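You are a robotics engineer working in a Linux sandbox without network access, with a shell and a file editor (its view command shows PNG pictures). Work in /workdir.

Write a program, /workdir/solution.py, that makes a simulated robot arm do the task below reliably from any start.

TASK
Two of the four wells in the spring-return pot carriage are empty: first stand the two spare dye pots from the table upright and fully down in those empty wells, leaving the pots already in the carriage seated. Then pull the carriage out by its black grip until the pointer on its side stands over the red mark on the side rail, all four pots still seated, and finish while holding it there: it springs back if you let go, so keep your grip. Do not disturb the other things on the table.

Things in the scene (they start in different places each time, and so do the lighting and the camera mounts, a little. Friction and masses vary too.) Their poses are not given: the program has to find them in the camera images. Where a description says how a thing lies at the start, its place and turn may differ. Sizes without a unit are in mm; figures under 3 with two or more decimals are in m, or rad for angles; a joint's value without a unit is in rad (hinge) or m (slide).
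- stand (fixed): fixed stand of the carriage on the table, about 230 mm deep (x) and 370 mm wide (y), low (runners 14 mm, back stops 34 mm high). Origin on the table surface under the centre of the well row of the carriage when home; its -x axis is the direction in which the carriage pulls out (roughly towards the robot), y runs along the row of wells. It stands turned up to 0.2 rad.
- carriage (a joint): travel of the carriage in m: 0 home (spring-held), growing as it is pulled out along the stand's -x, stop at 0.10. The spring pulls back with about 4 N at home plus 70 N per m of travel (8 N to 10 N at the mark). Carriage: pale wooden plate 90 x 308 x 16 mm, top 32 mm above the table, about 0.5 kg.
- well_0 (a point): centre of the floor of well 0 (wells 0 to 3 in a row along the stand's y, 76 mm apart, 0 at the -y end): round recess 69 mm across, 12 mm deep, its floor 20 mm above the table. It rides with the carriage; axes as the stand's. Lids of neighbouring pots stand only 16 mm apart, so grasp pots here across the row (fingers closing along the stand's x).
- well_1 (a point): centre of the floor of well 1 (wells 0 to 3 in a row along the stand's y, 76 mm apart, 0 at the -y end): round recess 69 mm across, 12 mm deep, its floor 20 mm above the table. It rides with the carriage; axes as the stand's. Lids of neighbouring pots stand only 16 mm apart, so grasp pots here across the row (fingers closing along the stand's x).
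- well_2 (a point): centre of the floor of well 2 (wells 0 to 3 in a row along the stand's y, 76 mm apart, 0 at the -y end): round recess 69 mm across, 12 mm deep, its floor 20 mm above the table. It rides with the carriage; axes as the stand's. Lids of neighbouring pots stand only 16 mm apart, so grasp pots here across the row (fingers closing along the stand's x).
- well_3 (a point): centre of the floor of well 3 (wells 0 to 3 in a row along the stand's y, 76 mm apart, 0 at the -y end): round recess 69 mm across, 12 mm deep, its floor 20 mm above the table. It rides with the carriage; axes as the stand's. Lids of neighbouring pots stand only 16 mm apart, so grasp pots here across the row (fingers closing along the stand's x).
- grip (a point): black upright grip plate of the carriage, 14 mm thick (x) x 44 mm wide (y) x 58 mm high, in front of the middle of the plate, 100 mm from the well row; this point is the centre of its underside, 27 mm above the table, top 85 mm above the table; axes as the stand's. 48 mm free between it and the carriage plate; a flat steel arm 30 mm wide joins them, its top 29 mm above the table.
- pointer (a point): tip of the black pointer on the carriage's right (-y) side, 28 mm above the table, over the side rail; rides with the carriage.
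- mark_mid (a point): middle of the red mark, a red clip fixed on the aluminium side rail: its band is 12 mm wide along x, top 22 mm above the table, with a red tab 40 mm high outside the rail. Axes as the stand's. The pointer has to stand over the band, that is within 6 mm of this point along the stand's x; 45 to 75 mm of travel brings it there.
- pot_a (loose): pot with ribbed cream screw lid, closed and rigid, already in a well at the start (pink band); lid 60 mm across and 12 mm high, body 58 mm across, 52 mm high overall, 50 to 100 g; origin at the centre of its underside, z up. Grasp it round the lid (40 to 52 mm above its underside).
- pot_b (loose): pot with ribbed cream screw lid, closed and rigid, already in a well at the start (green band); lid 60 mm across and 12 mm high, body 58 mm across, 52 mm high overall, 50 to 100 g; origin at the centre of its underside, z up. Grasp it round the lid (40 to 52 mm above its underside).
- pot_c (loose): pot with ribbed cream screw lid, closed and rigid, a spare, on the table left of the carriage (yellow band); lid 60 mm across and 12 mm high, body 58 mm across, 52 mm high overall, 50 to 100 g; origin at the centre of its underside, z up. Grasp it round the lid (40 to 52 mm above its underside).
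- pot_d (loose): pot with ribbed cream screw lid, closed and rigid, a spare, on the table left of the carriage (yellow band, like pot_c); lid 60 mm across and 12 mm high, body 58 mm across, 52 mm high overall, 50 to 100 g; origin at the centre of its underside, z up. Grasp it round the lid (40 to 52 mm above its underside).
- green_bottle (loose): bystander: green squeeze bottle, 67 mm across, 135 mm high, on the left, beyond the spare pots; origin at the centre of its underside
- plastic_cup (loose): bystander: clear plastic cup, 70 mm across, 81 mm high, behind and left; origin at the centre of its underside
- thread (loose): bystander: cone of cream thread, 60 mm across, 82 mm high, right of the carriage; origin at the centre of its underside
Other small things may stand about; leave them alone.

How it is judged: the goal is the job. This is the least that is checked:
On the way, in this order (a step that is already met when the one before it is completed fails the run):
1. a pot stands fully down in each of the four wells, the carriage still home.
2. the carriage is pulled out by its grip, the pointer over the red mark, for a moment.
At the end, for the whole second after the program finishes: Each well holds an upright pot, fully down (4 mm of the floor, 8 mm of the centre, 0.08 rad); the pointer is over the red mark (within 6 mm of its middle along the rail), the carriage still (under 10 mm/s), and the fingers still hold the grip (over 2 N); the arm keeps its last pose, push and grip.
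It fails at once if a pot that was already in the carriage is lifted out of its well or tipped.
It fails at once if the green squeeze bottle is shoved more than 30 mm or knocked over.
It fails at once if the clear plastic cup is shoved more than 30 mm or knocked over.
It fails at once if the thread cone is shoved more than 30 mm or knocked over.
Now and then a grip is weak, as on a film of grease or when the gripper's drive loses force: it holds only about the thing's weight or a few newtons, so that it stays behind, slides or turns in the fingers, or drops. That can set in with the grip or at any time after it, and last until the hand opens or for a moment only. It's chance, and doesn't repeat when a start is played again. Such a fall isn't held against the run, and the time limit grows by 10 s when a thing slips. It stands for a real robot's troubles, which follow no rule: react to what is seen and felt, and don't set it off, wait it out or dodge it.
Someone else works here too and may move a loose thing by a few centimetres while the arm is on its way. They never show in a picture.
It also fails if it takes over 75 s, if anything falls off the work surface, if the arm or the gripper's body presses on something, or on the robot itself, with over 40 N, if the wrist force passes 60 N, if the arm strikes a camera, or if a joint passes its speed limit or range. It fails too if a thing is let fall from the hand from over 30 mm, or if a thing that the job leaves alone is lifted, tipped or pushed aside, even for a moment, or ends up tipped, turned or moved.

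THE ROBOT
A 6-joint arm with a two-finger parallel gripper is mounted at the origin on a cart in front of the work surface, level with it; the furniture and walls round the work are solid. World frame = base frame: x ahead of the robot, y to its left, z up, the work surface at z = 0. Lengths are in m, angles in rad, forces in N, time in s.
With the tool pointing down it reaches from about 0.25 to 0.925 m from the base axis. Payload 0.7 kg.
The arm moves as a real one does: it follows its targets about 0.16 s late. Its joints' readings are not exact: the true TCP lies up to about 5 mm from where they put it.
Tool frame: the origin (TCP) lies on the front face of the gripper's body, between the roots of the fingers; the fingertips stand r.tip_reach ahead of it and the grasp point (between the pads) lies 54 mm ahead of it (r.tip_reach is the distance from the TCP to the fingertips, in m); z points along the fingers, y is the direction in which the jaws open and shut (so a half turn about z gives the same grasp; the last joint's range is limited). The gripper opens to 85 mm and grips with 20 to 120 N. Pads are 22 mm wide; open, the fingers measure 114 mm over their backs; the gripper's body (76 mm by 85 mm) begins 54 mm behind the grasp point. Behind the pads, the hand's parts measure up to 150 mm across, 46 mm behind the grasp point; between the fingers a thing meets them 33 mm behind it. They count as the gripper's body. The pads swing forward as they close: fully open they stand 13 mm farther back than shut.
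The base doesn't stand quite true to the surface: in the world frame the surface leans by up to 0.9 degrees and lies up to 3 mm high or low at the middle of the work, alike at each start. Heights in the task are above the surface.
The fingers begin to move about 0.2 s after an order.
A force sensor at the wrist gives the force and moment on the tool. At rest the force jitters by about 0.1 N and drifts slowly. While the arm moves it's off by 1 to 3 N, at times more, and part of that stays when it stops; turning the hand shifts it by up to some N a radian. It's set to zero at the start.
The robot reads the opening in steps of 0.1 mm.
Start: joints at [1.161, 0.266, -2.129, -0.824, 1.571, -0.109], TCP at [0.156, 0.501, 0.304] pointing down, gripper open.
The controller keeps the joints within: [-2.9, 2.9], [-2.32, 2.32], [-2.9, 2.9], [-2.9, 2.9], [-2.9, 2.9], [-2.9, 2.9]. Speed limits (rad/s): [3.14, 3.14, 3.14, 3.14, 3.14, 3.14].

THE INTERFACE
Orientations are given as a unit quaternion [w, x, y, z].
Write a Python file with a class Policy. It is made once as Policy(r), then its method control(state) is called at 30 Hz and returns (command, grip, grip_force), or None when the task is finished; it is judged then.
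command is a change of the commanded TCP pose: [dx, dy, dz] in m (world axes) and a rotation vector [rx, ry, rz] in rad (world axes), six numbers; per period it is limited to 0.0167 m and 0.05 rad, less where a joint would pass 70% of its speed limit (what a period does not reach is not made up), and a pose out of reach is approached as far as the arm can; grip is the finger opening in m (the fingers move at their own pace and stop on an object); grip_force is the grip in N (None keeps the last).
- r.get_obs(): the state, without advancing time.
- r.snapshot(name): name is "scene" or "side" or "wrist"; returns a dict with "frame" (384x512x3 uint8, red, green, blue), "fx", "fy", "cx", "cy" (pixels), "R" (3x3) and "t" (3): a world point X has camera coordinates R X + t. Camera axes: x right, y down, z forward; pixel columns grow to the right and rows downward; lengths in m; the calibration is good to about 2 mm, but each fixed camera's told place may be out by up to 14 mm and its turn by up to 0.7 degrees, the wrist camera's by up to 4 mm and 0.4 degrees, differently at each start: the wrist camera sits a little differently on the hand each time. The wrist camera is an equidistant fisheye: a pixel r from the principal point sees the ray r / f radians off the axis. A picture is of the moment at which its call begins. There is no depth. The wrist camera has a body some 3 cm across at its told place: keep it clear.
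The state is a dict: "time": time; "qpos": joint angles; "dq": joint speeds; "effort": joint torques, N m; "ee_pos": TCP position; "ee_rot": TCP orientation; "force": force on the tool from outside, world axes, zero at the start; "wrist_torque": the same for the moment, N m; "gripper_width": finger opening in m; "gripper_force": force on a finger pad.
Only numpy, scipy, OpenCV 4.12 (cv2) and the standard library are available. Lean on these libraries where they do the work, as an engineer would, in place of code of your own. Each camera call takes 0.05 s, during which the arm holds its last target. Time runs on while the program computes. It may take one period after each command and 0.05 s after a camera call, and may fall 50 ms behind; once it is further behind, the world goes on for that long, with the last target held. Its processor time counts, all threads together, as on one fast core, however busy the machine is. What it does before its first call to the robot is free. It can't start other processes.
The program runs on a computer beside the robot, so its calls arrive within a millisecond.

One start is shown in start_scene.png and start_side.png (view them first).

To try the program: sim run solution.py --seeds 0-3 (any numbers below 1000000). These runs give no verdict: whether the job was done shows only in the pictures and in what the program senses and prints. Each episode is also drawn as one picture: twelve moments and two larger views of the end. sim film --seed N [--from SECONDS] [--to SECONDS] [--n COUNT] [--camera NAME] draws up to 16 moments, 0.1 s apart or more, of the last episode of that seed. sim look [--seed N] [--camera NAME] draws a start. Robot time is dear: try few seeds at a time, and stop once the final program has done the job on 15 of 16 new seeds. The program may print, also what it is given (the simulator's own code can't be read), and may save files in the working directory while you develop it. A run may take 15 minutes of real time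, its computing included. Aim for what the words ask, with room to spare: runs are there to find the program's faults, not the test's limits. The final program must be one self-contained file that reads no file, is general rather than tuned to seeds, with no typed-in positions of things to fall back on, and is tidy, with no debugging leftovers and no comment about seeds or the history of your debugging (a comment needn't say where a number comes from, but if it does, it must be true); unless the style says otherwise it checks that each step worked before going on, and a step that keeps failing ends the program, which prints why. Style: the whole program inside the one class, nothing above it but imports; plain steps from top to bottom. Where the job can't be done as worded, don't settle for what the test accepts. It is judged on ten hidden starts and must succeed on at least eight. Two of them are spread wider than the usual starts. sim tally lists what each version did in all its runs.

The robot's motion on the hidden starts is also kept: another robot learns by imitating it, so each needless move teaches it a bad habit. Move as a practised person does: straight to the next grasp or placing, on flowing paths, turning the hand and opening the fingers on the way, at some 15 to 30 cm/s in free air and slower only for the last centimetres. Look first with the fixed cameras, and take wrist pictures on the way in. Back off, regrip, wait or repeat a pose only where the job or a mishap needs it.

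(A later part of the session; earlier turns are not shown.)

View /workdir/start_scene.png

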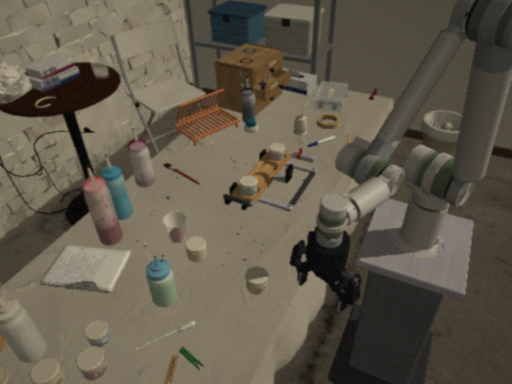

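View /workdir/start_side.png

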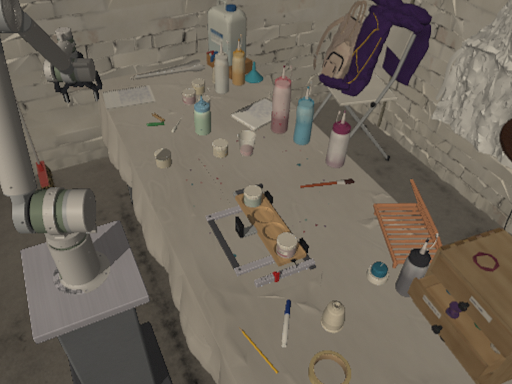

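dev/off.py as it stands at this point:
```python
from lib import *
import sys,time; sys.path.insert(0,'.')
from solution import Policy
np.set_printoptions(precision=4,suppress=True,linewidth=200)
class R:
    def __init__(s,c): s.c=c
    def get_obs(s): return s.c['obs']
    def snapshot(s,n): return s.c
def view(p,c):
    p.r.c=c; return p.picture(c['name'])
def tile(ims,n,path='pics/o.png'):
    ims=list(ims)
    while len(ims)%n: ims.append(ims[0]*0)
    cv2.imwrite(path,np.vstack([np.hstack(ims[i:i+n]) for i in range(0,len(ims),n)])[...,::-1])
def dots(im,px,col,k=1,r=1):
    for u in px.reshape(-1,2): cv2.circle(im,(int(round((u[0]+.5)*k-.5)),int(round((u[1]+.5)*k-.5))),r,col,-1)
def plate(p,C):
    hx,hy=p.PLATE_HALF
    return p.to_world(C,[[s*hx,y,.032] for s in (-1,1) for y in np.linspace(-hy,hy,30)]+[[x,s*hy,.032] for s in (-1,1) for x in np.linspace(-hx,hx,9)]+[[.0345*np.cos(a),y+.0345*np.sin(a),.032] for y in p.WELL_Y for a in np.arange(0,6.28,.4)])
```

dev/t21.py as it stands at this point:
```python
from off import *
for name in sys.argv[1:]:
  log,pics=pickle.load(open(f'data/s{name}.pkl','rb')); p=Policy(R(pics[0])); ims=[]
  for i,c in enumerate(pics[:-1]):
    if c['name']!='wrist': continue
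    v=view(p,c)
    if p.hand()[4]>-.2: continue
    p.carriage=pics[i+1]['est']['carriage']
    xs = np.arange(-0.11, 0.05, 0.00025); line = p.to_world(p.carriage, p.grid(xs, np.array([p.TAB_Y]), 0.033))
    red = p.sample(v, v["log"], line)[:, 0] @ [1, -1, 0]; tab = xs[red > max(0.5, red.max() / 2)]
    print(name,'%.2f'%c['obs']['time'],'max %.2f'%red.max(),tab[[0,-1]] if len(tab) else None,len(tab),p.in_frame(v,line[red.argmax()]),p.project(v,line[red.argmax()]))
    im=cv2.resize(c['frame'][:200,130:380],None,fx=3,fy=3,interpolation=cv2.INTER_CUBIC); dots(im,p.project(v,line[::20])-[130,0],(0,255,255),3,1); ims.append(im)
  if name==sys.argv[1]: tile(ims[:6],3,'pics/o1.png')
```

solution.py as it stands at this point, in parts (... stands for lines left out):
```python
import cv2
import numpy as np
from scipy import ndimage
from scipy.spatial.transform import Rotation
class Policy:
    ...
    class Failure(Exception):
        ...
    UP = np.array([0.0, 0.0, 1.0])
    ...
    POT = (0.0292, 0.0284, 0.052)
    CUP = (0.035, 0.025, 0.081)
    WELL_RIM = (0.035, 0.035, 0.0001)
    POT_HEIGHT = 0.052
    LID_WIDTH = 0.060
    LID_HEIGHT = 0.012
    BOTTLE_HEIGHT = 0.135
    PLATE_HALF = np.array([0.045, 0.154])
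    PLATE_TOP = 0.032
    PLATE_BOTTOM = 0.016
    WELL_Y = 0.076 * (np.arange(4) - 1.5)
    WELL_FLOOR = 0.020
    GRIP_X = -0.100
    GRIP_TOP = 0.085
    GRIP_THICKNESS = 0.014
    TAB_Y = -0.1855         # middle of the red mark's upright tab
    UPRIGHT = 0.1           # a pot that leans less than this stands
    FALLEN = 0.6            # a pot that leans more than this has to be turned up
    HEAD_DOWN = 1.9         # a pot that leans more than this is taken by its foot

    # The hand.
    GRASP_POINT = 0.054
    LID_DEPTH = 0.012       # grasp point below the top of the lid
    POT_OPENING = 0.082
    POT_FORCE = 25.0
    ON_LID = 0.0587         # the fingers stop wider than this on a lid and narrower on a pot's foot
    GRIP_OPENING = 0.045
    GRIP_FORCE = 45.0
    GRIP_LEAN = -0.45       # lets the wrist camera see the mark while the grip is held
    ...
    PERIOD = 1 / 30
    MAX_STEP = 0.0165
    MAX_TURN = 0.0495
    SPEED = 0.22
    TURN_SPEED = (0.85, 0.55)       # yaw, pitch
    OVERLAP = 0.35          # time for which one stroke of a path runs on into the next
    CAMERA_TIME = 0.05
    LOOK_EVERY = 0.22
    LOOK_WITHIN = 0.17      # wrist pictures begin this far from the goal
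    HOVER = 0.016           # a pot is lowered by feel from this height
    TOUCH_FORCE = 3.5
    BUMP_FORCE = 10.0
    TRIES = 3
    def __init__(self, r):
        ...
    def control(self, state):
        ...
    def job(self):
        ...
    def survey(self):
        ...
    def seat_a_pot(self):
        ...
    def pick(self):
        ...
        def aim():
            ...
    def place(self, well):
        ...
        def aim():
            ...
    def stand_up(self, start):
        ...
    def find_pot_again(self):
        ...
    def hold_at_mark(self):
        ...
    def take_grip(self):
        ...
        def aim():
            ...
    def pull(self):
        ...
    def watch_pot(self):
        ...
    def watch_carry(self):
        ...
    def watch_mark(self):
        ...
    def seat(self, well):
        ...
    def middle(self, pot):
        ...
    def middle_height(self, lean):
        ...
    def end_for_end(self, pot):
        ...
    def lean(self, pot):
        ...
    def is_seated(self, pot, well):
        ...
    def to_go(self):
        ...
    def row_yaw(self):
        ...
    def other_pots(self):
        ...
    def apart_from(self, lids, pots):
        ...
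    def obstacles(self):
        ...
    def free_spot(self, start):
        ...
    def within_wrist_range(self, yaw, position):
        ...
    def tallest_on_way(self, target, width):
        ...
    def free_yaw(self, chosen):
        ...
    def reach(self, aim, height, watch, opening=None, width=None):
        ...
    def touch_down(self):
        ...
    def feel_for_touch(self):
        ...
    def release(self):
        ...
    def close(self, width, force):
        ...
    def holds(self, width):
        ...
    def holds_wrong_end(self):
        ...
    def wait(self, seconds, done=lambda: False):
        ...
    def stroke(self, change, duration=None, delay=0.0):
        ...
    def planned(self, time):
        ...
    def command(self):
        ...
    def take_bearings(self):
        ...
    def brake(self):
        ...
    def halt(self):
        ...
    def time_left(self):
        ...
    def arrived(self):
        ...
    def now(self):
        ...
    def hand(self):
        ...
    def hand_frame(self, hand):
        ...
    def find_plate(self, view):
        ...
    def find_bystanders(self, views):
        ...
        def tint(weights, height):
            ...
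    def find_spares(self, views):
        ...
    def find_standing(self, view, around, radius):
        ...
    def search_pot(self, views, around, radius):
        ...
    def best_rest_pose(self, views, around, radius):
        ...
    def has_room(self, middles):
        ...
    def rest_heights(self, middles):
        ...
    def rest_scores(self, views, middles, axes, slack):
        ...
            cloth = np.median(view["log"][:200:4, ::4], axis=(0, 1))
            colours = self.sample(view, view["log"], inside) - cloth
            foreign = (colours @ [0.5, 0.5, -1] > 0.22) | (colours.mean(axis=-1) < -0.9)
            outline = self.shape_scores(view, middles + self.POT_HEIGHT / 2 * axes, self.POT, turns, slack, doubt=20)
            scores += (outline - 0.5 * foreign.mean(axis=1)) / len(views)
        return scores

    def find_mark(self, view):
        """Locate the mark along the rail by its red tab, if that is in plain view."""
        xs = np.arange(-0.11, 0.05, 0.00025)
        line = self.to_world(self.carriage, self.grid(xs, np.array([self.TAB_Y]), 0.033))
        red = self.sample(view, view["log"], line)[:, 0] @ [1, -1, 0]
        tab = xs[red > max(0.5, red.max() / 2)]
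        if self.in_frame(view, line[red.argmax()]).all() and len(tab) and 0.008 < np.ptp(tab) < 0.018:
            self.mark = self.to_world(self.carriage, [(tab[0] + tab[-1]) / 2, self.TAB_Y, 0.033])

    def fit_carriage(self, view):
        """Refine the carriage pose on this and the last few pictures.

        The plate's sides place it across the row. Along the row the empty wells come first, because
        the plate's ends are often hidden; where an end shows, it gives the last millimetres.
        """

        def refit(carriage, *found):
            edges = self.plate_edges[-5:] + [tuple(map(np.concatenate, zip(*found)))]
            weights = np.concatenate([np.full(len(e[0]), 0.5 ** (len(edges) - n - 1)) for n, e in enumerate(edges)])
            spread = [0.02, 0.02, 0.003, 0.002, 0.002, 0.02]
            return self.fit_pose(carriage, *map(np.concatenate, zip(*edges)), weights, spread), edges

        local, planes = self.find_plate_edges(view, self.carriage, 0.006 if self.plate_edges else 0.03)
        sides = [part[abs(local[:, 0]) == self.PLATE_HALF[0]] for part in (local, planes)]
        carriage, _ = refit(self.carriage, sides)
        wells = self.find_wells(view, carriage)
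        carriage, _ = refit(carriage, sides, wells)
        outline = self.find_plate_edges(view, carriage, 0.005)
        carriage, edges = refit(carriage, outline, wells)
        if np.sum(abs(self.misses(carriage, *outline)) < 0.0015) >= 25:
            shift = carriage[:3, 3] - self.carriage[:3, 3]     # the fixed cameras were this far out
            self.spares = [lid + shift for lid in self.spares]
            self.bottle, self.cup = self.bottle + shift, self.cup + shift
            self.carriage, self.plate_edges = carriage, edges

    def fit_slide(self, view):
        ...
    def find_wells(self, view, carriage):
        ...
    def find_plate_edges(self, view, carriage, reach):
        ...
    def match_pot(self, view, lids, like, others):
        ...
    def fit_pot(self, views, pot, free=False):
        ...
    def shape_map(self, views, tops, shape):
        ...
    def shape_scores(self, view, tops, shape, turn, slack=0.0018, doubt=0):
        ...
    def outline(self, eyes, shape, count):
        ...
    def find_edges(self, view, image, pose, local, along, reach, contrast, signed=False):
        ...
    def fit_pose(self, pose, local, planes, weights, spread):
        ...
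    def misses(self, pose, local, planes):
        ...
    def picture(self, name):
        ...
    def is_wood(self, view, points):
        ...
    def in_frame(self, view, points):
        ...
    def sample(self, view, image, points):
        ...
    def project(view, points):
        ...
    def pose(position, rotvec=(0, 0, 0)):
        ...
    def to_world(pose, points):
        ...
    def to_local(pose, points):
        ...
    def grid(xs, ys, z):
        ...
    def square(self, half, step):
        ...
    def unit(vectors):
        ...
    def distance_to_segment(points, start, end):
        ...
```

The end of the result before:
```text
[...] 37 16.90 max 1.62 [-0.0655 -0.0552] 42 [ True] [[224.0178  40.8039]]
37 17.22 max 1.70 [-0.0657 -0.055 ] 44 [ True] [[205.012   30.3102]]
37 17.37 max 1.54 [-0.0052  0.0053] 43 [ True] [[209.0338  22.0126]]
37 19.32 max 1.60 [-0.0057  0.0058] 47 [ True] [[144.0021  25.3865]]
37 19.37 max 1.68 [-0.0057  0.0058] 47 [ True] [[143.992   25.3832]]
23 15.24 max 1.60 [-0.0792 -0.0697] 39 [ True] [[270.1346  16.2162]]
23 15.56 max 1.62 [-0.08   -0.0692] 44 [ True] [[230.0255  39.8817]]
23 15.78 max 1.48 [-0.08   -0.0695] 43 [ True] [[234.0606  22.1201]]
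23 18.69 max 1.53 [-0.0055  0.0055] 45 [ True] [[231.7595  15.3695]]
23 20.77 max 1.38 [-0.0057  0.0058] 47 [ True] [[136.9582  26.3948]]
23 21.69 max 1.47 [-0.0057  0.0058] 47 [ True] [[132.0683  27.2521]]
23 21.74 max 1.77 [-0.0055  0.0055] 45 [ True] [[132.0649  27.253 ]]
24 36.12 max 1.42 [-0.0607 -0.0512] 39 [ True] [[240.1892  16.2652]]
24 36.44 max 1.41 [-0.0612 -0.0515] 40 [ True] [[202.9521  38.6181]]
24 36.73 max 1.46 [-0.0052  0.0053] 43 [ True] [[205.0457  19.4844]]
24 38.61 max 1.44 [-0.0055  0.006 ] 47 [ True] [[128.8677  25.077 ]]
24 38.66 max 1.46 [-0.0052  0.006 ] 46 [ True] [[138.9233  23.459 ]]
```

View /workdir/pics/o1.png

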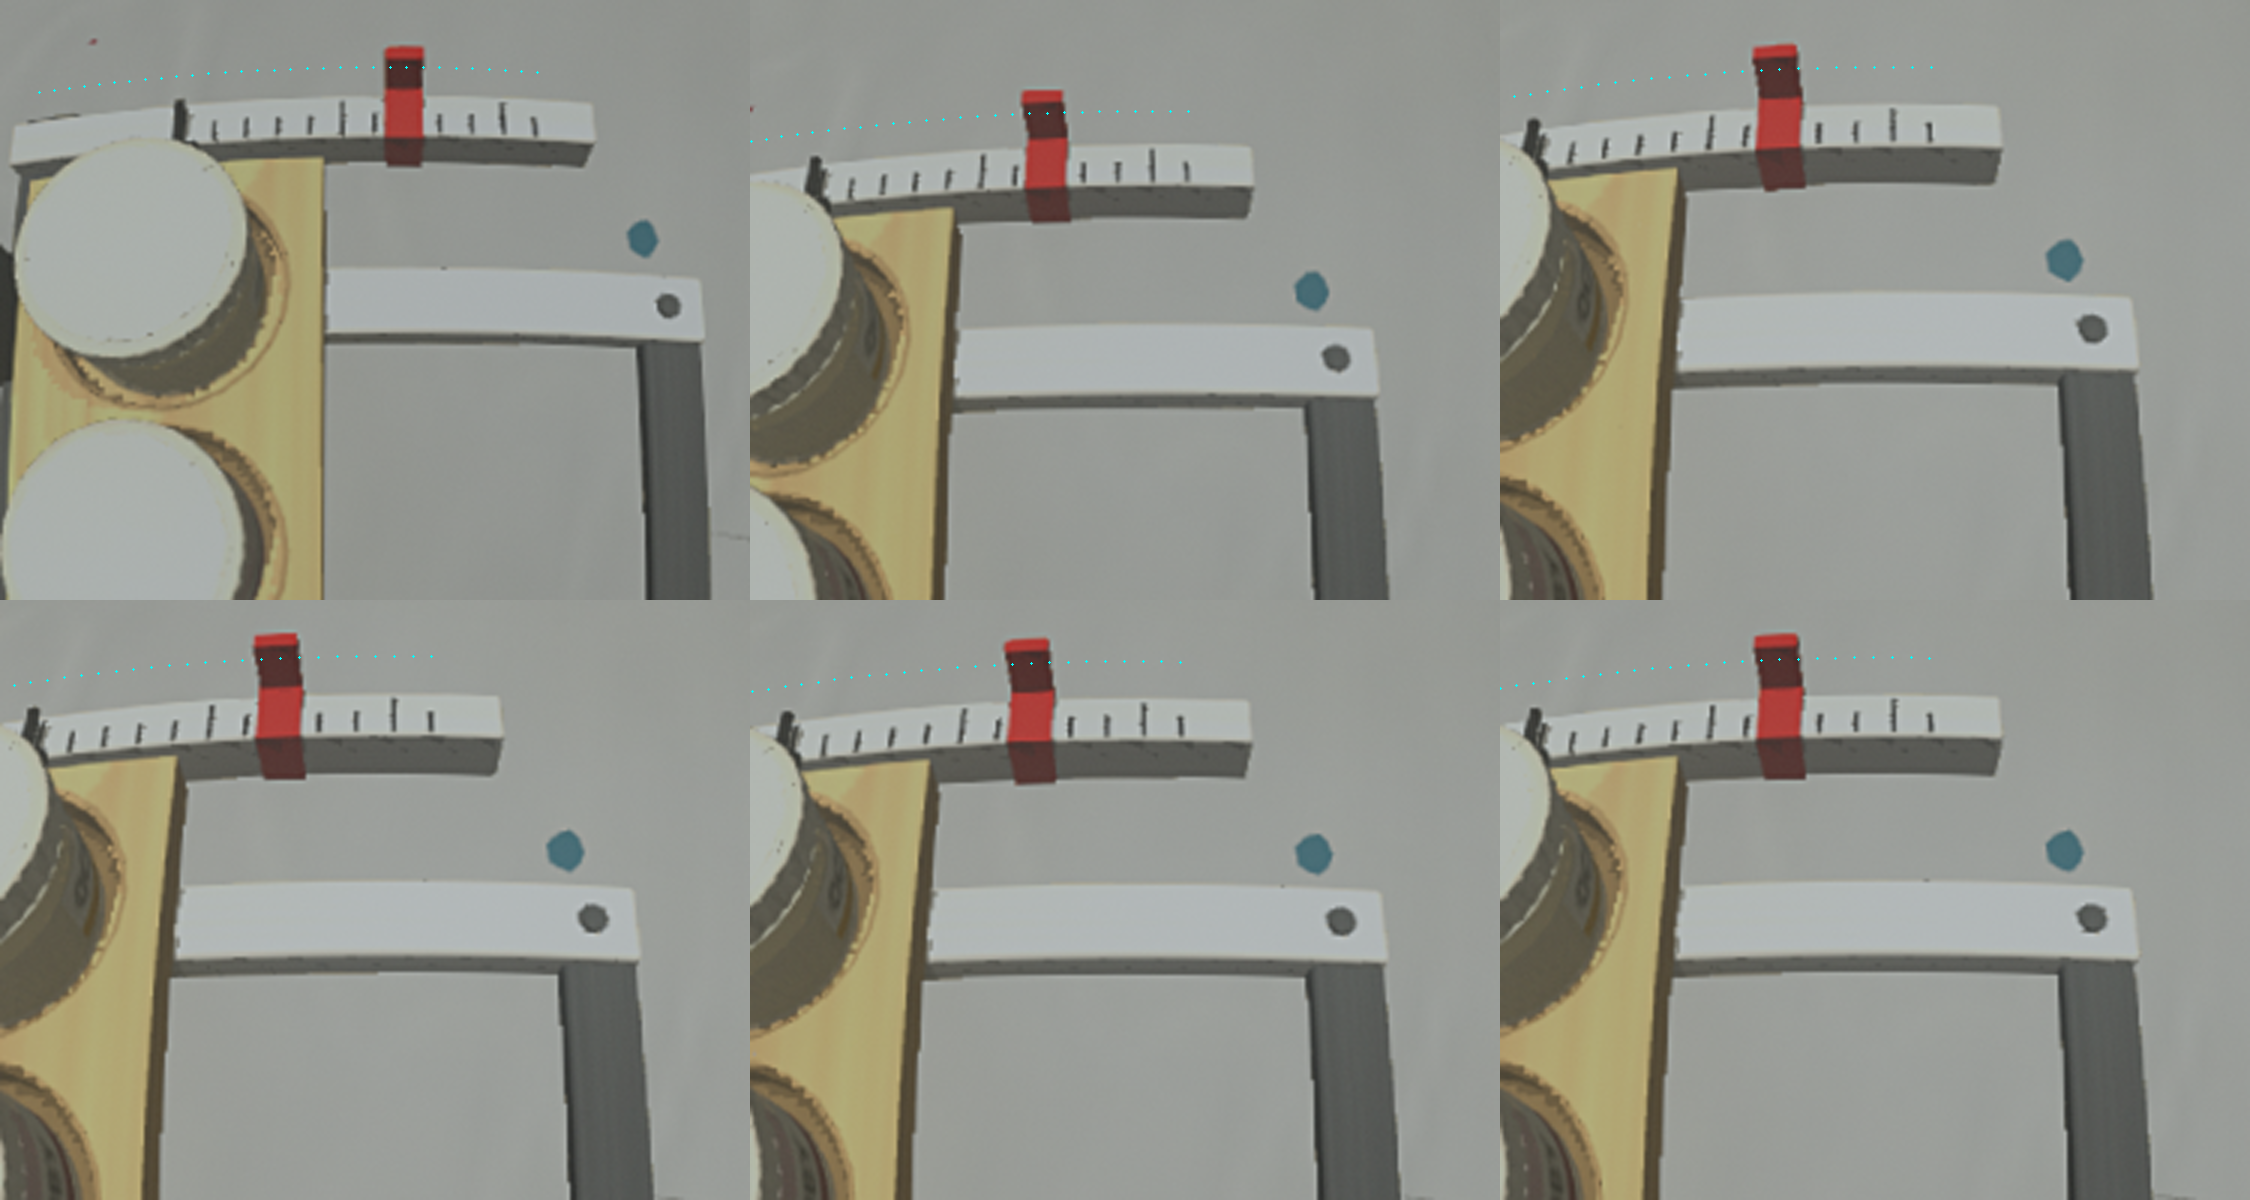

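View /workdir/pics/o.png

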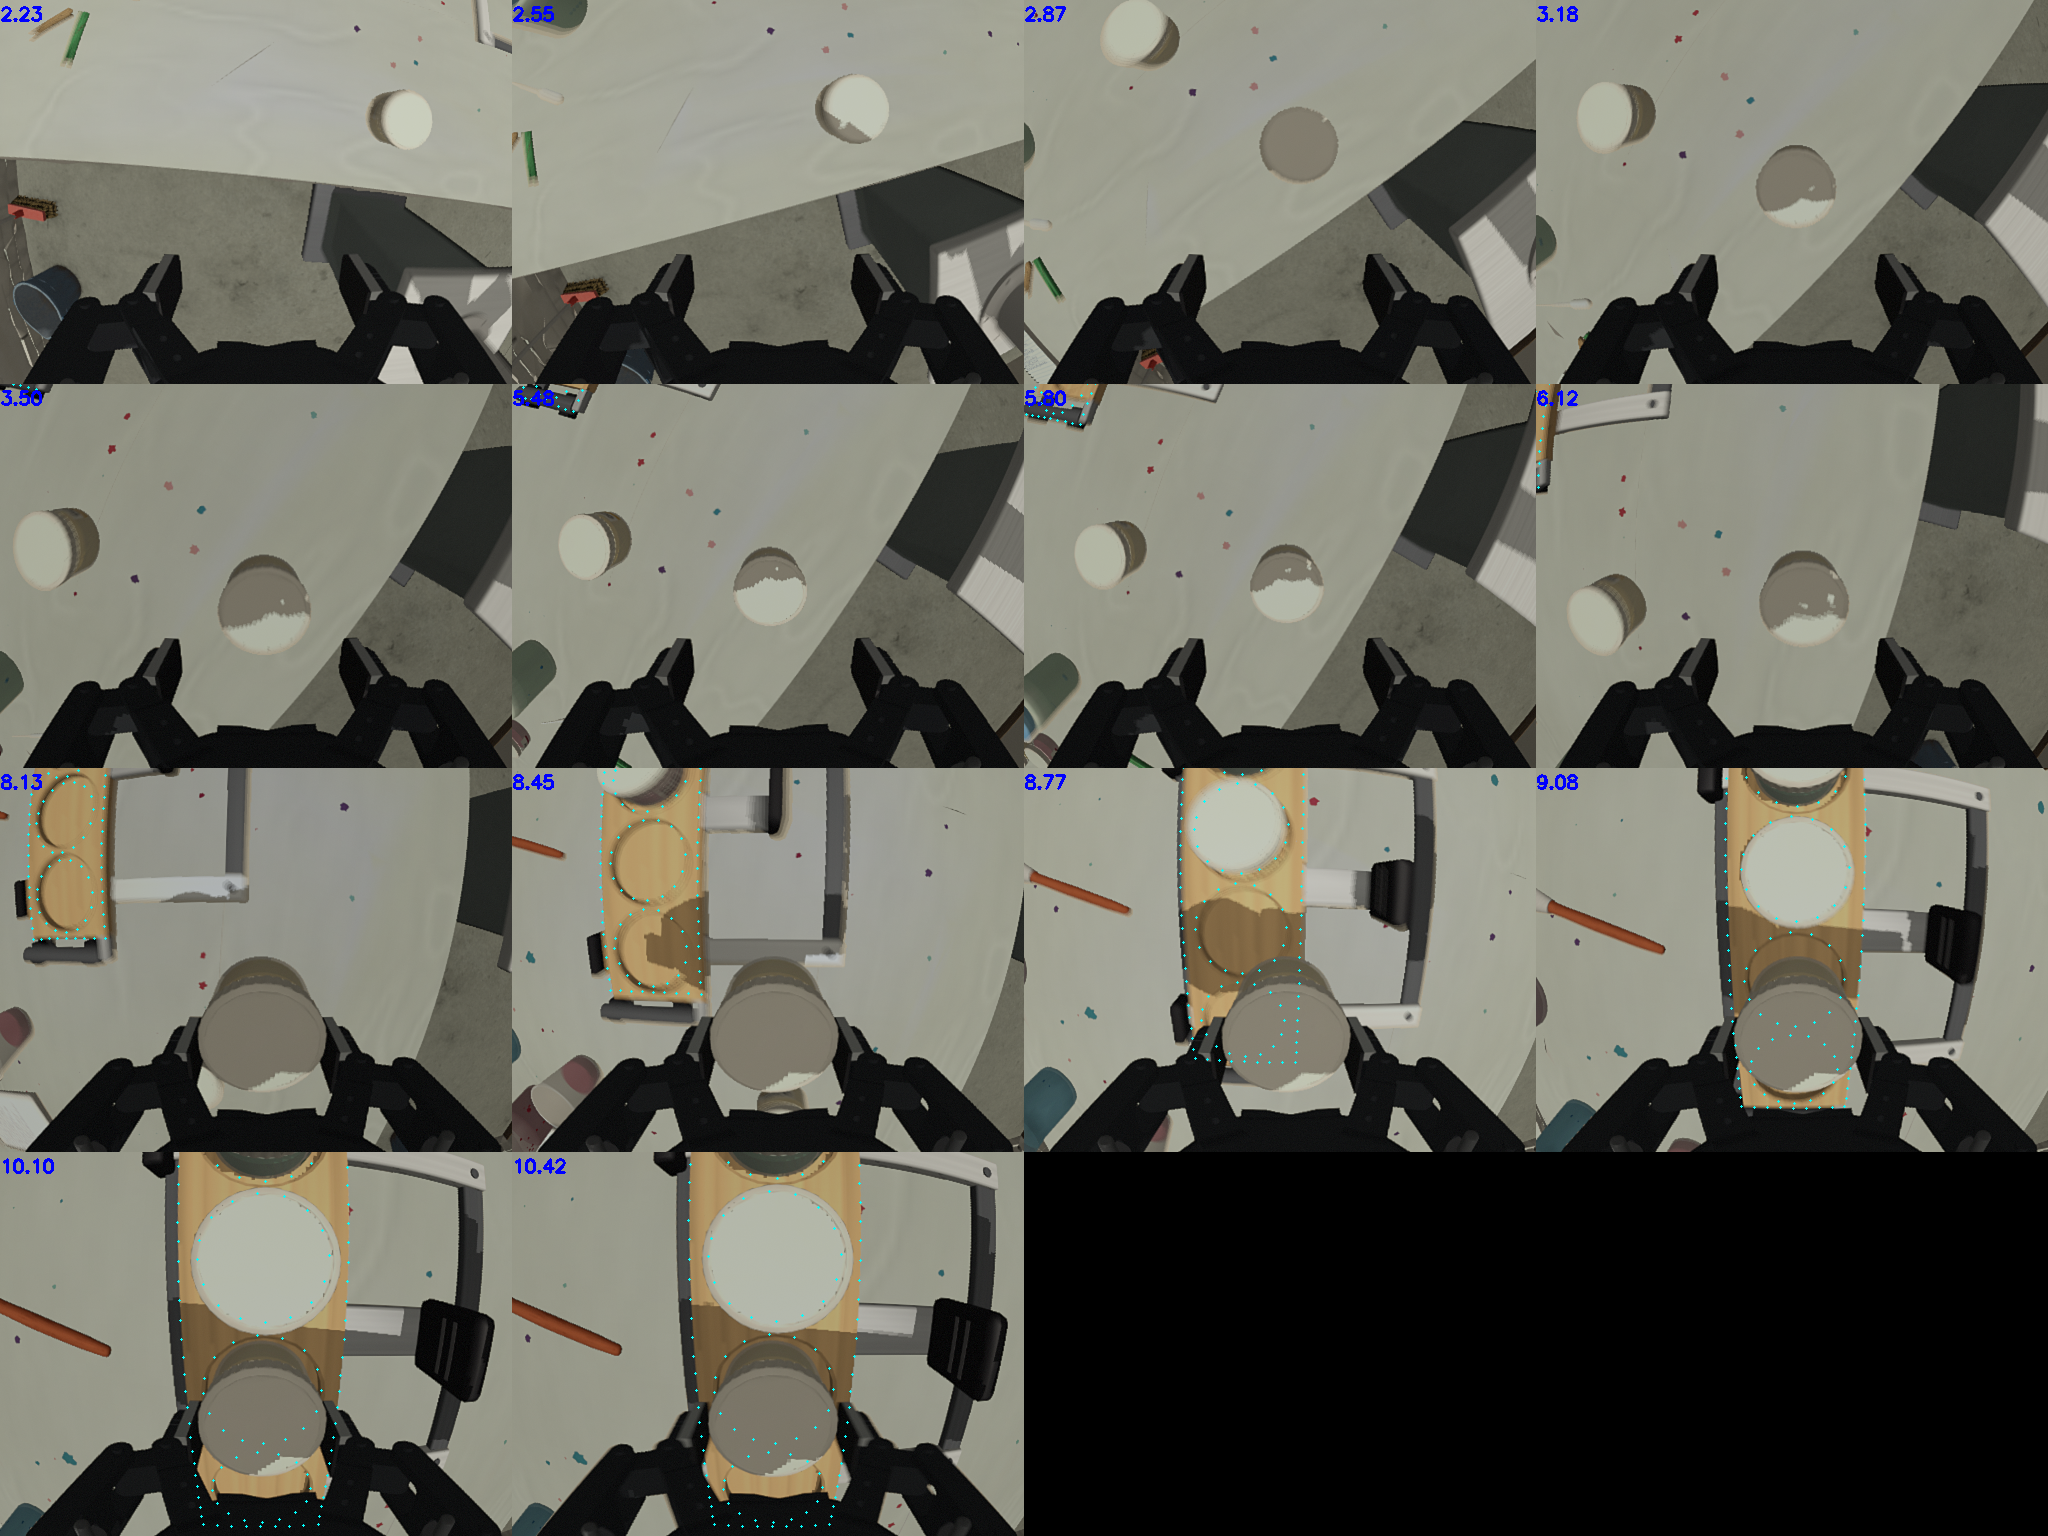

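```bash
cd /workdir && python3 - <<'EOF'
import pickle,numpy as np
np.set_printoptions(precision=4,suppress=True,linewidth=200)
log,pics=pickle.load(open('data/s26.pkl','rb'))
o0=None
for st,sp,o,g in log:
    if 3.6<st['time']<4.9 or o!=o0: print('%.2f'%st['time'],st['force'].round(1),o,round(st['gripper_width'],4),round(st['gripper_force'],1),g)
    o0=o
EOF
sim tally | tail -30
```

```text
0.00 [0. 0. 0.] 0.082 0.0854 0.0 [ 0.3435  0.2648  0.127  -1.0508  0.    ]
3.62 [-0.5  0.1 -0.7] 0.082 0.0819 0.0 [ 0.3429  0.2495  0.0383 -1.0508  0.    ]
3.65 [-0.5  0.  -0.3] 0.082 0.0819 0.0 [ 0.3429  0.2495  0.0383 -1.0508  0.    ]
3.68 [-0.5  0.2 -0.7] 0.082 0.0819 0.0 [ 0.3429  0.2495  0.0383 -1.0508  0.    ]
3.72 [ 0.1  0.1 -1.5] 0.082 0.0819 0.0 [ 0.3429  0.2495  0.0383 -1.0508  0.    ]
3.75 [-0.2  0.  -1.6] 0.0 0.0819 0.0 [ 0.3429  0.2495  0.0383 -1.0508  0.    ]
3.78 [ 0.   0.6 -0.8] 0.0 0.0819 0.0 [ 0.3429  0.2495  0.0383 -1.0508  0.    ]
3.82 [-0.7  0.3 -0.4] 0.0 0.0819 0.0 [ 0.3429  0.2495  0.0383 -1.0508  0.    ]
3.85 [-0.5  0.1 -0.7] 0.0 0.0819 0.0 [ 0.3429  0.2495  0.0383 -1.0508  0.    ]
3.88 [-0.5  0.  -0.2] 0.0 0.0819 0.0 [ 0.3429  0.2495  0.0383 -1.0508  0.    ]
3.92 [-0.3  0.  -0.1] 0.0 0.0819 0.0 [ 0.3429  0.2495  0.0383 -1.0508  0.    ]
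3.95 [-0.  -0.  -0.2] 0.0 0.0819 0.0 [ 0.3429  0.2495  0.0383 -1.0508  0.    ]
3.98 [-0.1  0.1 -0.2] 0.0 0.0785 0.0 [ 0.3429  0.2495  0.0383 -1.0508  0.    ]
4.02 [ 0.1  0.  -0. ] 0.0 0.0741 0.0 [ 0.3429  0.2495  0.0383 -1.0508  0.    ]
4.05 [ 0.   0.3 -0.1] 0.0 0.0695 0.0 [ 0.3429  0.2495  0.0383 -1.0508  0.    ]
4.08 [-0.3  0.2 -0.2] 0.0 0.0649 0.0 [ 0.3429  0.2495  0.0383 -1.0508  0.    ]
4.12 [-1.  -0.4  1.4] 0.0 0.0601 3.1 [ 0.3429  0.2495  0.0383 -1.0508  0.    ]
4.15 [-1.6 -0.7  4.6] 0.0 0.0593 26.1 [ 0.6373  0.0779  0.132  -1.5008  0.    ]
4.18 [-2.  -0.8  8.6] 0.0 0.0593 26.3 [ 0.6373  0.0779  0.132  -1.5008  0.    ]
4.22 [-2.6 -1.2  9.1] 0.0 0.0593 26.4 [ 0.6373  0.0779  0.132  -1.5008  0.    ]
4.25 [-2.5 -1.5  9. ] 0.0 0.0593 26.4 [ 0.6373  0.0779  0.132  -1.5008  0.    ]
4.28 [-2.4 -1.3  9. ] 0.0 0.0593 26.4 [ 0.6373  0.0779  0.132  -1.5008  0.    ]
4.32 [0.8 0.2 0.5] 0.0 0.0593 27.1 [ 0.6373  0.0779  0.132  -1.5008  0.    ]
4.35 [-0.1  0.1 -1.2] 0.0 0.0593 27.1 [ 0.6373  0.0779  0.132  -1.5008  0.    ]
4.38 [-0.5 -0.4 -0.9] 0.0 0.0596 14.9 [ 0.6373  0.0779  0.132  -1.5008  0.    ]
4.42 [-0.3 -0.5 -1.2] 0.0 0.0601 5.1 [ 0.6373  0.0779  0.132  -1.5008  0.    ]
4.45 [-0.  -0.9 -0.9] 0.0 0.0602 3.3 [ 0.6373  0.0779  0.132  -1.5008  0.    ]
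4.48 [-0.3 -0.4 -1.2] 0.0 0.0602 2.6 [ 0.6373  0.0779  0.132  -1.5008  0.    ]
4.52 [-0.5 -0.6 -0.2] 0.0 0.0602 1.7 [ 0.6373  0.0779  0.132  -1.5008  0.    ]
4.55 [-0.1  0.1  0.4] 0.0 0.0601 0.6 [ 0.6373  0.0779  0.132  -1.5008  0.    ]
4.58 [-0.2 -0.2 -0.6] 0.0 0.0566 0.0 [ 0.6373  0.0779  0.132  -1.5008  0.    ]
4.62 [-0.6 -0.3 -0.3] 0.082 0.0518 0.0 [ 0.341   0.2487  0.15   -1.0535  0.    ]
4.65 [-0.6  0.5 -0.2] 0.082 0.0466 0.0 [ 0.341   0.2487  0.15   -1.0535  0.    ]
4.68 [-0.5  0.4 -0.3] 0.082 0.0415 0.0 [ 0.341   0.2487  0.15   -1.0535  0.    ]
4.72 [-1.3 -0.3  0.9] 0.082 0.0363 0.0 [ 0.341   0.2487  0.15   -1.0535  0.    ]
4.75 [-0.8 -0.1  1.2] 0.082 0.031 0.0 [ 0.341   0.2487  0.15   -1.0535  0.    ]
4.78 [ 0.  -0.4  0.4] 0.082 0.0256 0.0 [ 0.341   0.2487  0.15   -1.0535  0.    ]
4.82 [-0.2 -0.1 -0.1] 0.082 0.0203 0.0 [ 0.341   0.2487  0.15   -1.0535  0.    ]
4.85 [-0.5  0.2 -0.3] 0.082 0.0239 0.0 [ 0.341   0.2487  0.15   -1.0535  0.    ]
4.88 [-0.6  0.1 -0.8] 0.082 0.0286 0.0 [ 0.341   0.2487  0.15   -1.0535  0.    ]
6.40 [-0.  -0.2  0. ] 0.0 0.0819 0.0 [ 0.3431  0.2489  0.0384 -1.4508  0.    ]
10.10 [-1.1 -0.8  4.2] 0.082 0.0593 27.3 [ 0.643   0.0578  0.062  -1.4938 -0.0002]
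12.60 [-0.7 -0.8 -0. ] 0.0 0.0819 0.0 [ 0.5074  0.2968  0.037  -1.4942  0.    ]
13.47 [-0.   0.7 -0.1] 0.082 0.0515 0.0 [ 0.5056  0.2976  0.15   -1.4942  0.    ]
15.08 [ 0.  -0.5 -1. ] 0.0 0.0819 0.0 [ 0.5068  0.2939  0.0373 -1.486   0.    ]
18.15 [-1.7  0.5  4.5] 0.082 0.0593 27.5 [ 0.6358  0.1363  0.0609 -1.4908  0.001 ]
19.42 [ 0.1 -0.4 -0.6] 0.045 0.0819 0.0 [ 0.5443  0.0115  0.0658 -1.4931 -0.45  ]
20.23 [ 0.3 -0.7  0.2] 0.0 0.045 0.0 [ 0.545   0.0126  0.0667 -1.4886 -0.45  ]
versions 1-12: 19 runs
version 13, dev/logged.py: 1 runs, on seeds 37; peak wrist force 21 N, highest fall 0 mm, largest shift of a thing to be left alone 0 mm
version 14, dev/logged.py: 1 runs, on seeds 7; peak wrist force 42 N, highest fall 63 mm, largest shift of a thing to be left alone 0 mm
version 15, dev/logged.py: 1 runs, on seeds 3; peak wrist force 4 N, highest fall 8 mm, largest shift of a thing to be left alone 0 mm
version 16, dev/logged.py: 1 runs, on seeds 6; peak wrist force 51 N, highest fall 20 mm, largest shift of a thing to be left alone 0 mm
version 17, dev/logged.py: 1 runs, on seeds 3; peak wrist force 20 N, highest fall 6 mm, largest shift of a thing to be left alone 0 mm
version 18, dev/logged.py: 1 runs, on seeds 8; peak wrist force 61 N, highest fall 61 mm, largest shift of a thing to be left alone 0 mm
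version 19, dev/logged.py: 1 runs, on seeds 8; peak wrist force 9 N, highest fall 76 mm, largest shift of a thing to be left alone 0 mm
version 20, dev/logged.py: 1 runs, on seeds 23; peak wrist force 20 N, highest fall 0 mm, largest shift of a thing to be left alone 0 mm
version 21, dev/logged.py: 1 runs, on seeds 24; peak wrist force 19 N, highest fall 74 mm, largest shift of a thing to be left alone 0 mm
version 22, solution.py: 4 runs, on seeds 100-103; peak wrist force 30 N, highest fall 2 mm, largest shift of a thing to be left alone 0 mm
version 23, dev/logged.py: 1 runs, on seeds 103; peak wrist force 20 N, highest fall 0 mm, largest shift of a thing to be left alone 0 mm
version 24, dev/logged.py: 2 runs, on seeds 26,103; peak wrist force 19 N, highest fall 0 mm, largest shift of a thing to be left alone 0 mm
The program as it stands hasn't run.
```

```bash
cd /workdir && python3 - <<'EOF'
s=open('/workdir/solution.py').read()
def rep(a,b):
    global s
    assert s.count(a)==1,(s.count(a),a)
    s=s.replace(a,b)
def between(a,b,new):
    global s
    i=s.index(a); j=s.index(b,i)
    s=s[:i]+new+s[j:]
rep('''    TAB_Y = -0.1855         # middle of the red mark's upright tab
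''','''    MARK_TAB = (-0.1855, 0.033)     # y and z of the red mark's upright tab
    MARK_BAND = (-0.175, 0.022)     # y and z of its band on the rail
''')
between('''    def find_mark(self''','''    def fit_carriage(self''','''    def find_mark(self, view):
        """Locate the mark along the rail by its red tab or else its band, if one is in plain view."""
        xs = np.arange(-0.11, 0.05, 0.00025)
        for y, z in (self.MARK_TAB, self.MARK_BAND):
            line = self.to_world(self.carriage, self.grid(xs, np.array([y]), z))
            red = self.sample(view, view["log"], line)[:, 0] @ [1, -1, 0]
            red -= np.median(red)
            found = xs[red > max(0.25, red.max() / 2)]
            if self.in_frame(view, line[red.argmax()]).all() and len(found) and 0.009 < np.ptp(found) < 0.016:
                self.mark = self.to_world(self.carriage, [(found[0] + found[-1]) / 2, y, z])
                return

''')
open('/workdir/solution.py','w').write(s)
EOF
cat > dev/t21.py <<'EOF'
from off import *
for name in sys.argv[1:]:
  log,pics=pickle.load(open(f'data/s{name}.pkl','rb')); p=Policy(R(pics[0])); ims=[]
  for i,c in enumerate(pics[:-1]):
    if c['name']!='wrist': continue
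    v=view(p,c)
    if p.hand()[4]>-.1 or c['obs']['gripper_width']>.05 and c['obs']['gripper_width']<.07: continue
    p.carriage=pics[i+1]['est']['carriage']; o=[]
    for y,z in (p.MARK_TAB,p.MARK_BAND):
        xs = np.arange(-0.11, 0.05, 0.00025); line = p.to_world(p.carriage, p.grid(xs, np.array([y]), z))
        red = p.sample(v, v["log"], line)[:, 0] @ [1, -1, 0]; red-=np.median(red); t = xs[red > max(0.25, red.max() / 2)]
        o.append('max %.2f '%red.max()+('mid %6.1f w %5.1f'%((t[0]+t[-1])*500,np.ptp(t)*1000) if len(t) else '-'*18)+' %d'%p.in_frame(v,line[red.argmax()])[0])
    print(name,'%.2f'%c['obs']['time'],' | '.join(o))
EOF
python3 dev/t21.py 103 26 37 23 24 14 11 5 2 1 20 12 3 drop6b
```

```text
103 14.45 max 0.45 mid  -69.2 w  10.5 1 | max 1.03 mid  -69.4 w  11.3 1
103 14.77 max 0.47 mid  -69.0 w  11.0 1 | max 0.99 mid  -69.1 w  11.3 1
103 14.98 max 0.50 mid  -69.0 w  10.5 1 | max 0.98 mid  -69.2 w  11.0 1
103 15.30 max 0.53 mid  -69.1 w  10.8 1 | max 1.04 mid  -69.2 w  11.0 1
103 15.62 max 0.51 mid  -69.4 w  10.8 1 | max 1.01 mid  -69.6 w  11.3 1
103 15.77 max 0.55 mid  -69.5 w  11.0 1 | max 1.01 mid  -69.4 w  11.3 1
103 16.08 max 0.48 mid  -69.4 w  10.8 1 | max 1.01 mid  -69.5 w  11.5 1
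103 16.40 max 0.48 mid  -69.5 w  10.5 1 | max 1.00 mid  -69.5 w  11.5 1
103 16.55 max 0.48 mid  -69.4 w  10.3 1 | max 1.02 mid  -69.6 w  11.3 1
103 16.60 max 0.53 mid  -69.2 w  11.0 1 | max 0.98 mid  -69.4 w  11.3 1
26 19.42 max 0.21 ------------------ 0 | max 0.21 ------------------ 0
26 19.73 max 1.53 mid  -68.5 w   8.5 1 | max 1.32 mid  -68.5 w  10.0 1
26 20.05 max 1.61 mid  -68.2 w  10.0 1 | max 1.46 mid  -68.4 w  10.8 1
26 20.23 max 1.54 mid    0.0 w  10.5 1 | max 1.54 mid   -0.2 w  11.0 1
26 22.25 max 1.56 mid   -0.1 w  11.3 1 | max 1.50 mid   -2.9 w   5.3 1
26 22.30 max 1.48 mid    0.0 w  12.0 1 | max 1.51 mid   -2.7 w   5.5 1
37 16.58 max 0.20 ------------------ 0 | max 0.20 ------------------ 0
37 16.90 max 1.64 mid  -60.4 w  10.3 1 | max 1.50 mid  -60.4 w  10.8 1
37 17.22 max 1.71 mid  -60.4 w  10.8 1 | max 1.44 mid  -60.6 w  10.8 1
37 17.37 max 1.56 mid    0.0 w  10.5 1 | max 1.44 mid    0.1 w  11.3 1
37 19.32 max 1.62 mid    0.0 w  11.5 1 | max 1.56 mid   -2.9 w   5.3 1
37 19.37 max 1.69 mid    0.0 w  11.5 1 | max 1.54 mid   -3.0 w   5.0 1
23 15.24 max 1.54 mid  -74.5 w   9.5 1 | max 1.35 mid  -74.7 w  11.0 1
23 15.56 max 1.55 mid  -74.6 w  10.8 1 | max 1.35 mid  -74.7 w  11.0 1
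23 15.78 max 1.41 mid  -74.7 w  10.5 1 | max 1.47 mid  -74.7 w  11.0 1
23 18.69 max 1.46 mid    0.0 w  10.5 1 | max 1.34 mid    0.1 w  10.8 1
23 20.77 max 1.30 mid    0.0 w  11.5 1 | max 1.38 mid   -0.5 w   9.0 1
23 21.69 max 1.39 mid    0.1 w  11.3 1 | max 1.43 mid   -2.6 w   5.3 1
23 21.74 max 1.69 mid    0.0 w  11.0 1 | max 1.34 mid   -2.6 w   5.3 1
24 36.12 max 1.43 mid  -56.0 w   9.5 1 | max 1.35 mid  -56.0 w  11.5 1
24 36.44 max 1.42 mid  -56.4 w   9.8 1 | max 1.36 mid  -56.5 w  11.5 1
24 36.73 max 1.47 mid    0.0 w  10.5 1 | max 1.36 mid   -0.2 w  11.5 1
24 38.61 max 1.45 mid    0.3 w  11.5 1 | max 1.40 mid   -2.7 w   6.0 1
24 38.66 max 1.47 mid    0.4 w  11.3 1 | max 1.40 mid   -2.9 w   5.8 1
14 14.43 max 0.40 mid  -61.4 w  10.3 1 | max 0.95 mid  -61.4 w  11.3 1
14 14.74 max 0.44 mid  -61.2 w  11.0 1 | max 0.96 mid  -61.2 w  11.5 1
14 14.96 max 0.51 mid    0.1 w  11.3 1 | max 0.99 mid    0.3 w  11.5 1
14 16.91 max 0.57 mid    0.3 w  12.0 1 | max 0.97 mid   -3.0 w   4.5 1
14 16.96 max 0.58 mid    0.3 w  12.0 1 | max 0.98 mid   -3.0 w   4.5 1
11 15.43 max 1.55 mid  -47.5 w   7.0 1 | max 1.34 mid  -47.9 w   9.8 1
11 15.74 max 1.44 mid  -46.4 w  10.3 1 | max 1.38 mid  -46.6 w  11.3 1
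11 15.96 max 1.46 mid    0.1 w  10.8 1 | max 1.43 mid    0.0 w  11.5 1
11 17.68 max 1.44 mid   -0.7 w  11.5 1 | max 1.41 mid   -2.9 w   6.3 1
11 17.73 max 1.46 mid   -0.7 w  11.5 1 | max 1.44 mid   -2.9 w   6.3 1
5 15.19 max 1.65 mid  -58.4 w   9.8 1 | max 1.21 mid  -58.6 w  11.3 1
5 15.51 max 1.68 mid  -59.1 w   9.8 1 | max 1.38 mid  -58.9 w  11.3 1
5 15.72 max 1.79 mid    0.0 w  10.0 1 | max 1.37 mid   -0.2 w  11.5 1
5 17.57 max 1.74 mid   -1.2 w  11.0 1 | max 1.52 mid   -3.5 w   7.0 1
5 17.62 max 1.79 mid   -1.2 w  11.0 1 | max 1.53 mid   -3.5 w   7.0 1
2 14.03 max 0.19 ------------------ 0 | max 0.19 ------------------ 0
2 14.35 max 1.55 mid  -65.2 w  10.0 1 | max 1.47 mid  -65.4 w  10.8 1
2 14.67 max 1.55 mid  -65.0 w  10.5 1 | max 1.43 mid  -65.2 w  11.0 1
2 14.82 max 1.50 mid    0.0 w  10.5 1 | max 1.44 mid    0.0 w  11.0 1
2 16.73 max 1.56 mid   -0.5 w  11.5 1 | max 1.45 mid   -3.0 w   6.0 1
2 16.78 max 1.79 mid   -0.6 w  11.3 1 | max 1.42 mid   -3.1 w   5.8 1
1 16.52 max 0.40 mid  -52.5 w  10.5 1 | max 0.91 mid  -52.7 w  11.5 1
1 16.84 max 0.47 mid  -52.9 w  11.3 1 | max 0.96 mid  -52.9 w  11.3 1
1 17.06 max 0.50 mid    0.1 w  11.3 1 | max 0.96 mid    0.3 w  11.5 1
1 18.84 max 0.54 mid   -1.7 w  12.0 1 | max 0.98 mid   -4.0 w   7.5 1
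1 18.89 max 0.52 mid   -1.7 w  12.5 1 | max 0.97 mid   -4.0 w   7.5 1
20 15.73 max 0.60 mid  -61.2 w  10.5 1 | max 1.02 mid  -61.2 w  11.0 1
20 16.05 max 0.58 mid  -61.4 w  11.3 1 | max 1.02 mid  -61.0 w  11.0 1
20 16.23 max 0.63 mid    0.0 w  11.0 1 | max 1.00 mid   -0.1 w  10.8 1
20 18.08 max 0.66 mid   -0.7 w  12.0 1 | max 1.00 mid   -3.4 w   5.8 1
20 18.13 max 0.69 mid   -0.7 w  12.0 1 | max 1.00 mid   -3.4 w   5.8 1
12 19.52 max 1.64 mid  -55.2 w   9.5 1 | max 1.27 mid  -55.0 w  11.0 1
12 19.84 max 1.60 mid  -55.4 w   9.8 1 | max 1.43 mid  -55.4 w  11.3 1
12 20.06 max 1.54 mid   -0.1 w  10.3 1 | max 1.44 mid   -0.1 w  11.3 1
12 21.88 max 1.71 mid   -1.2 w  11.0 1 | max 1.53 mid   -3.0 w   7.0 1
12 21.93 max 1.41 mid   -1.4 w  11.3 1 | max 1.52 mid   -3.2 w   7.0 1
3 16.42 max 1.48 mid  -74.9 w  10.8 1 | max 1.21 mid  -75.1 w  11.3 1
3 16.73 max 1.48 mid  -75.5 w  10.0 1 | max 1.41 mid  -75.5 w  11.0 1
3 17.05 max 1.44 mid  -75.2 w  10.0 1 | max 1.42 mid  -75.2 w  11.0 1
3 17.23 max 1.49 mid   -0.1 w  10.3 1 | max 1.46 mid   -0.2 w  11.0 1
3 19.32 max 1.45 mid   -0.6 w  11.3 1 | max 1.40 mid   -3.1 w   6.8 1
3 19.37 max 1.42 mid   -0.7 w  11.5 1 | max 1.40 mid   -3.1 w   6.8 1
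drop6b 49.48 max 0.13 ------------------ 0 | max 0.13 ------------------ 0
drop6b 49.80 max 1.52 mid  -56.6 w   9.8 1 | max 1.41 mid  -56.7 w  11.5 1
drop6b 50.12 max 1.75 mid  -56.5 w  10.0 1 | max 1.45 mid  -56.6 w  11.8 1
drop6b 50.27 max 1.70 mid    0.0 w  10.5 1 | max 1.52 mid    0.1 w  11.8 1
drop6b 52.18 max 1.63 mid   -0.1 w  11.3 1 | max 1.47 mid   -0.1 w  11.3 1
drop6b 52.23 max 1.63 mid    0.0 w  11.5 1 | max 1.47 mid   -0.1 w  11.3 1
```

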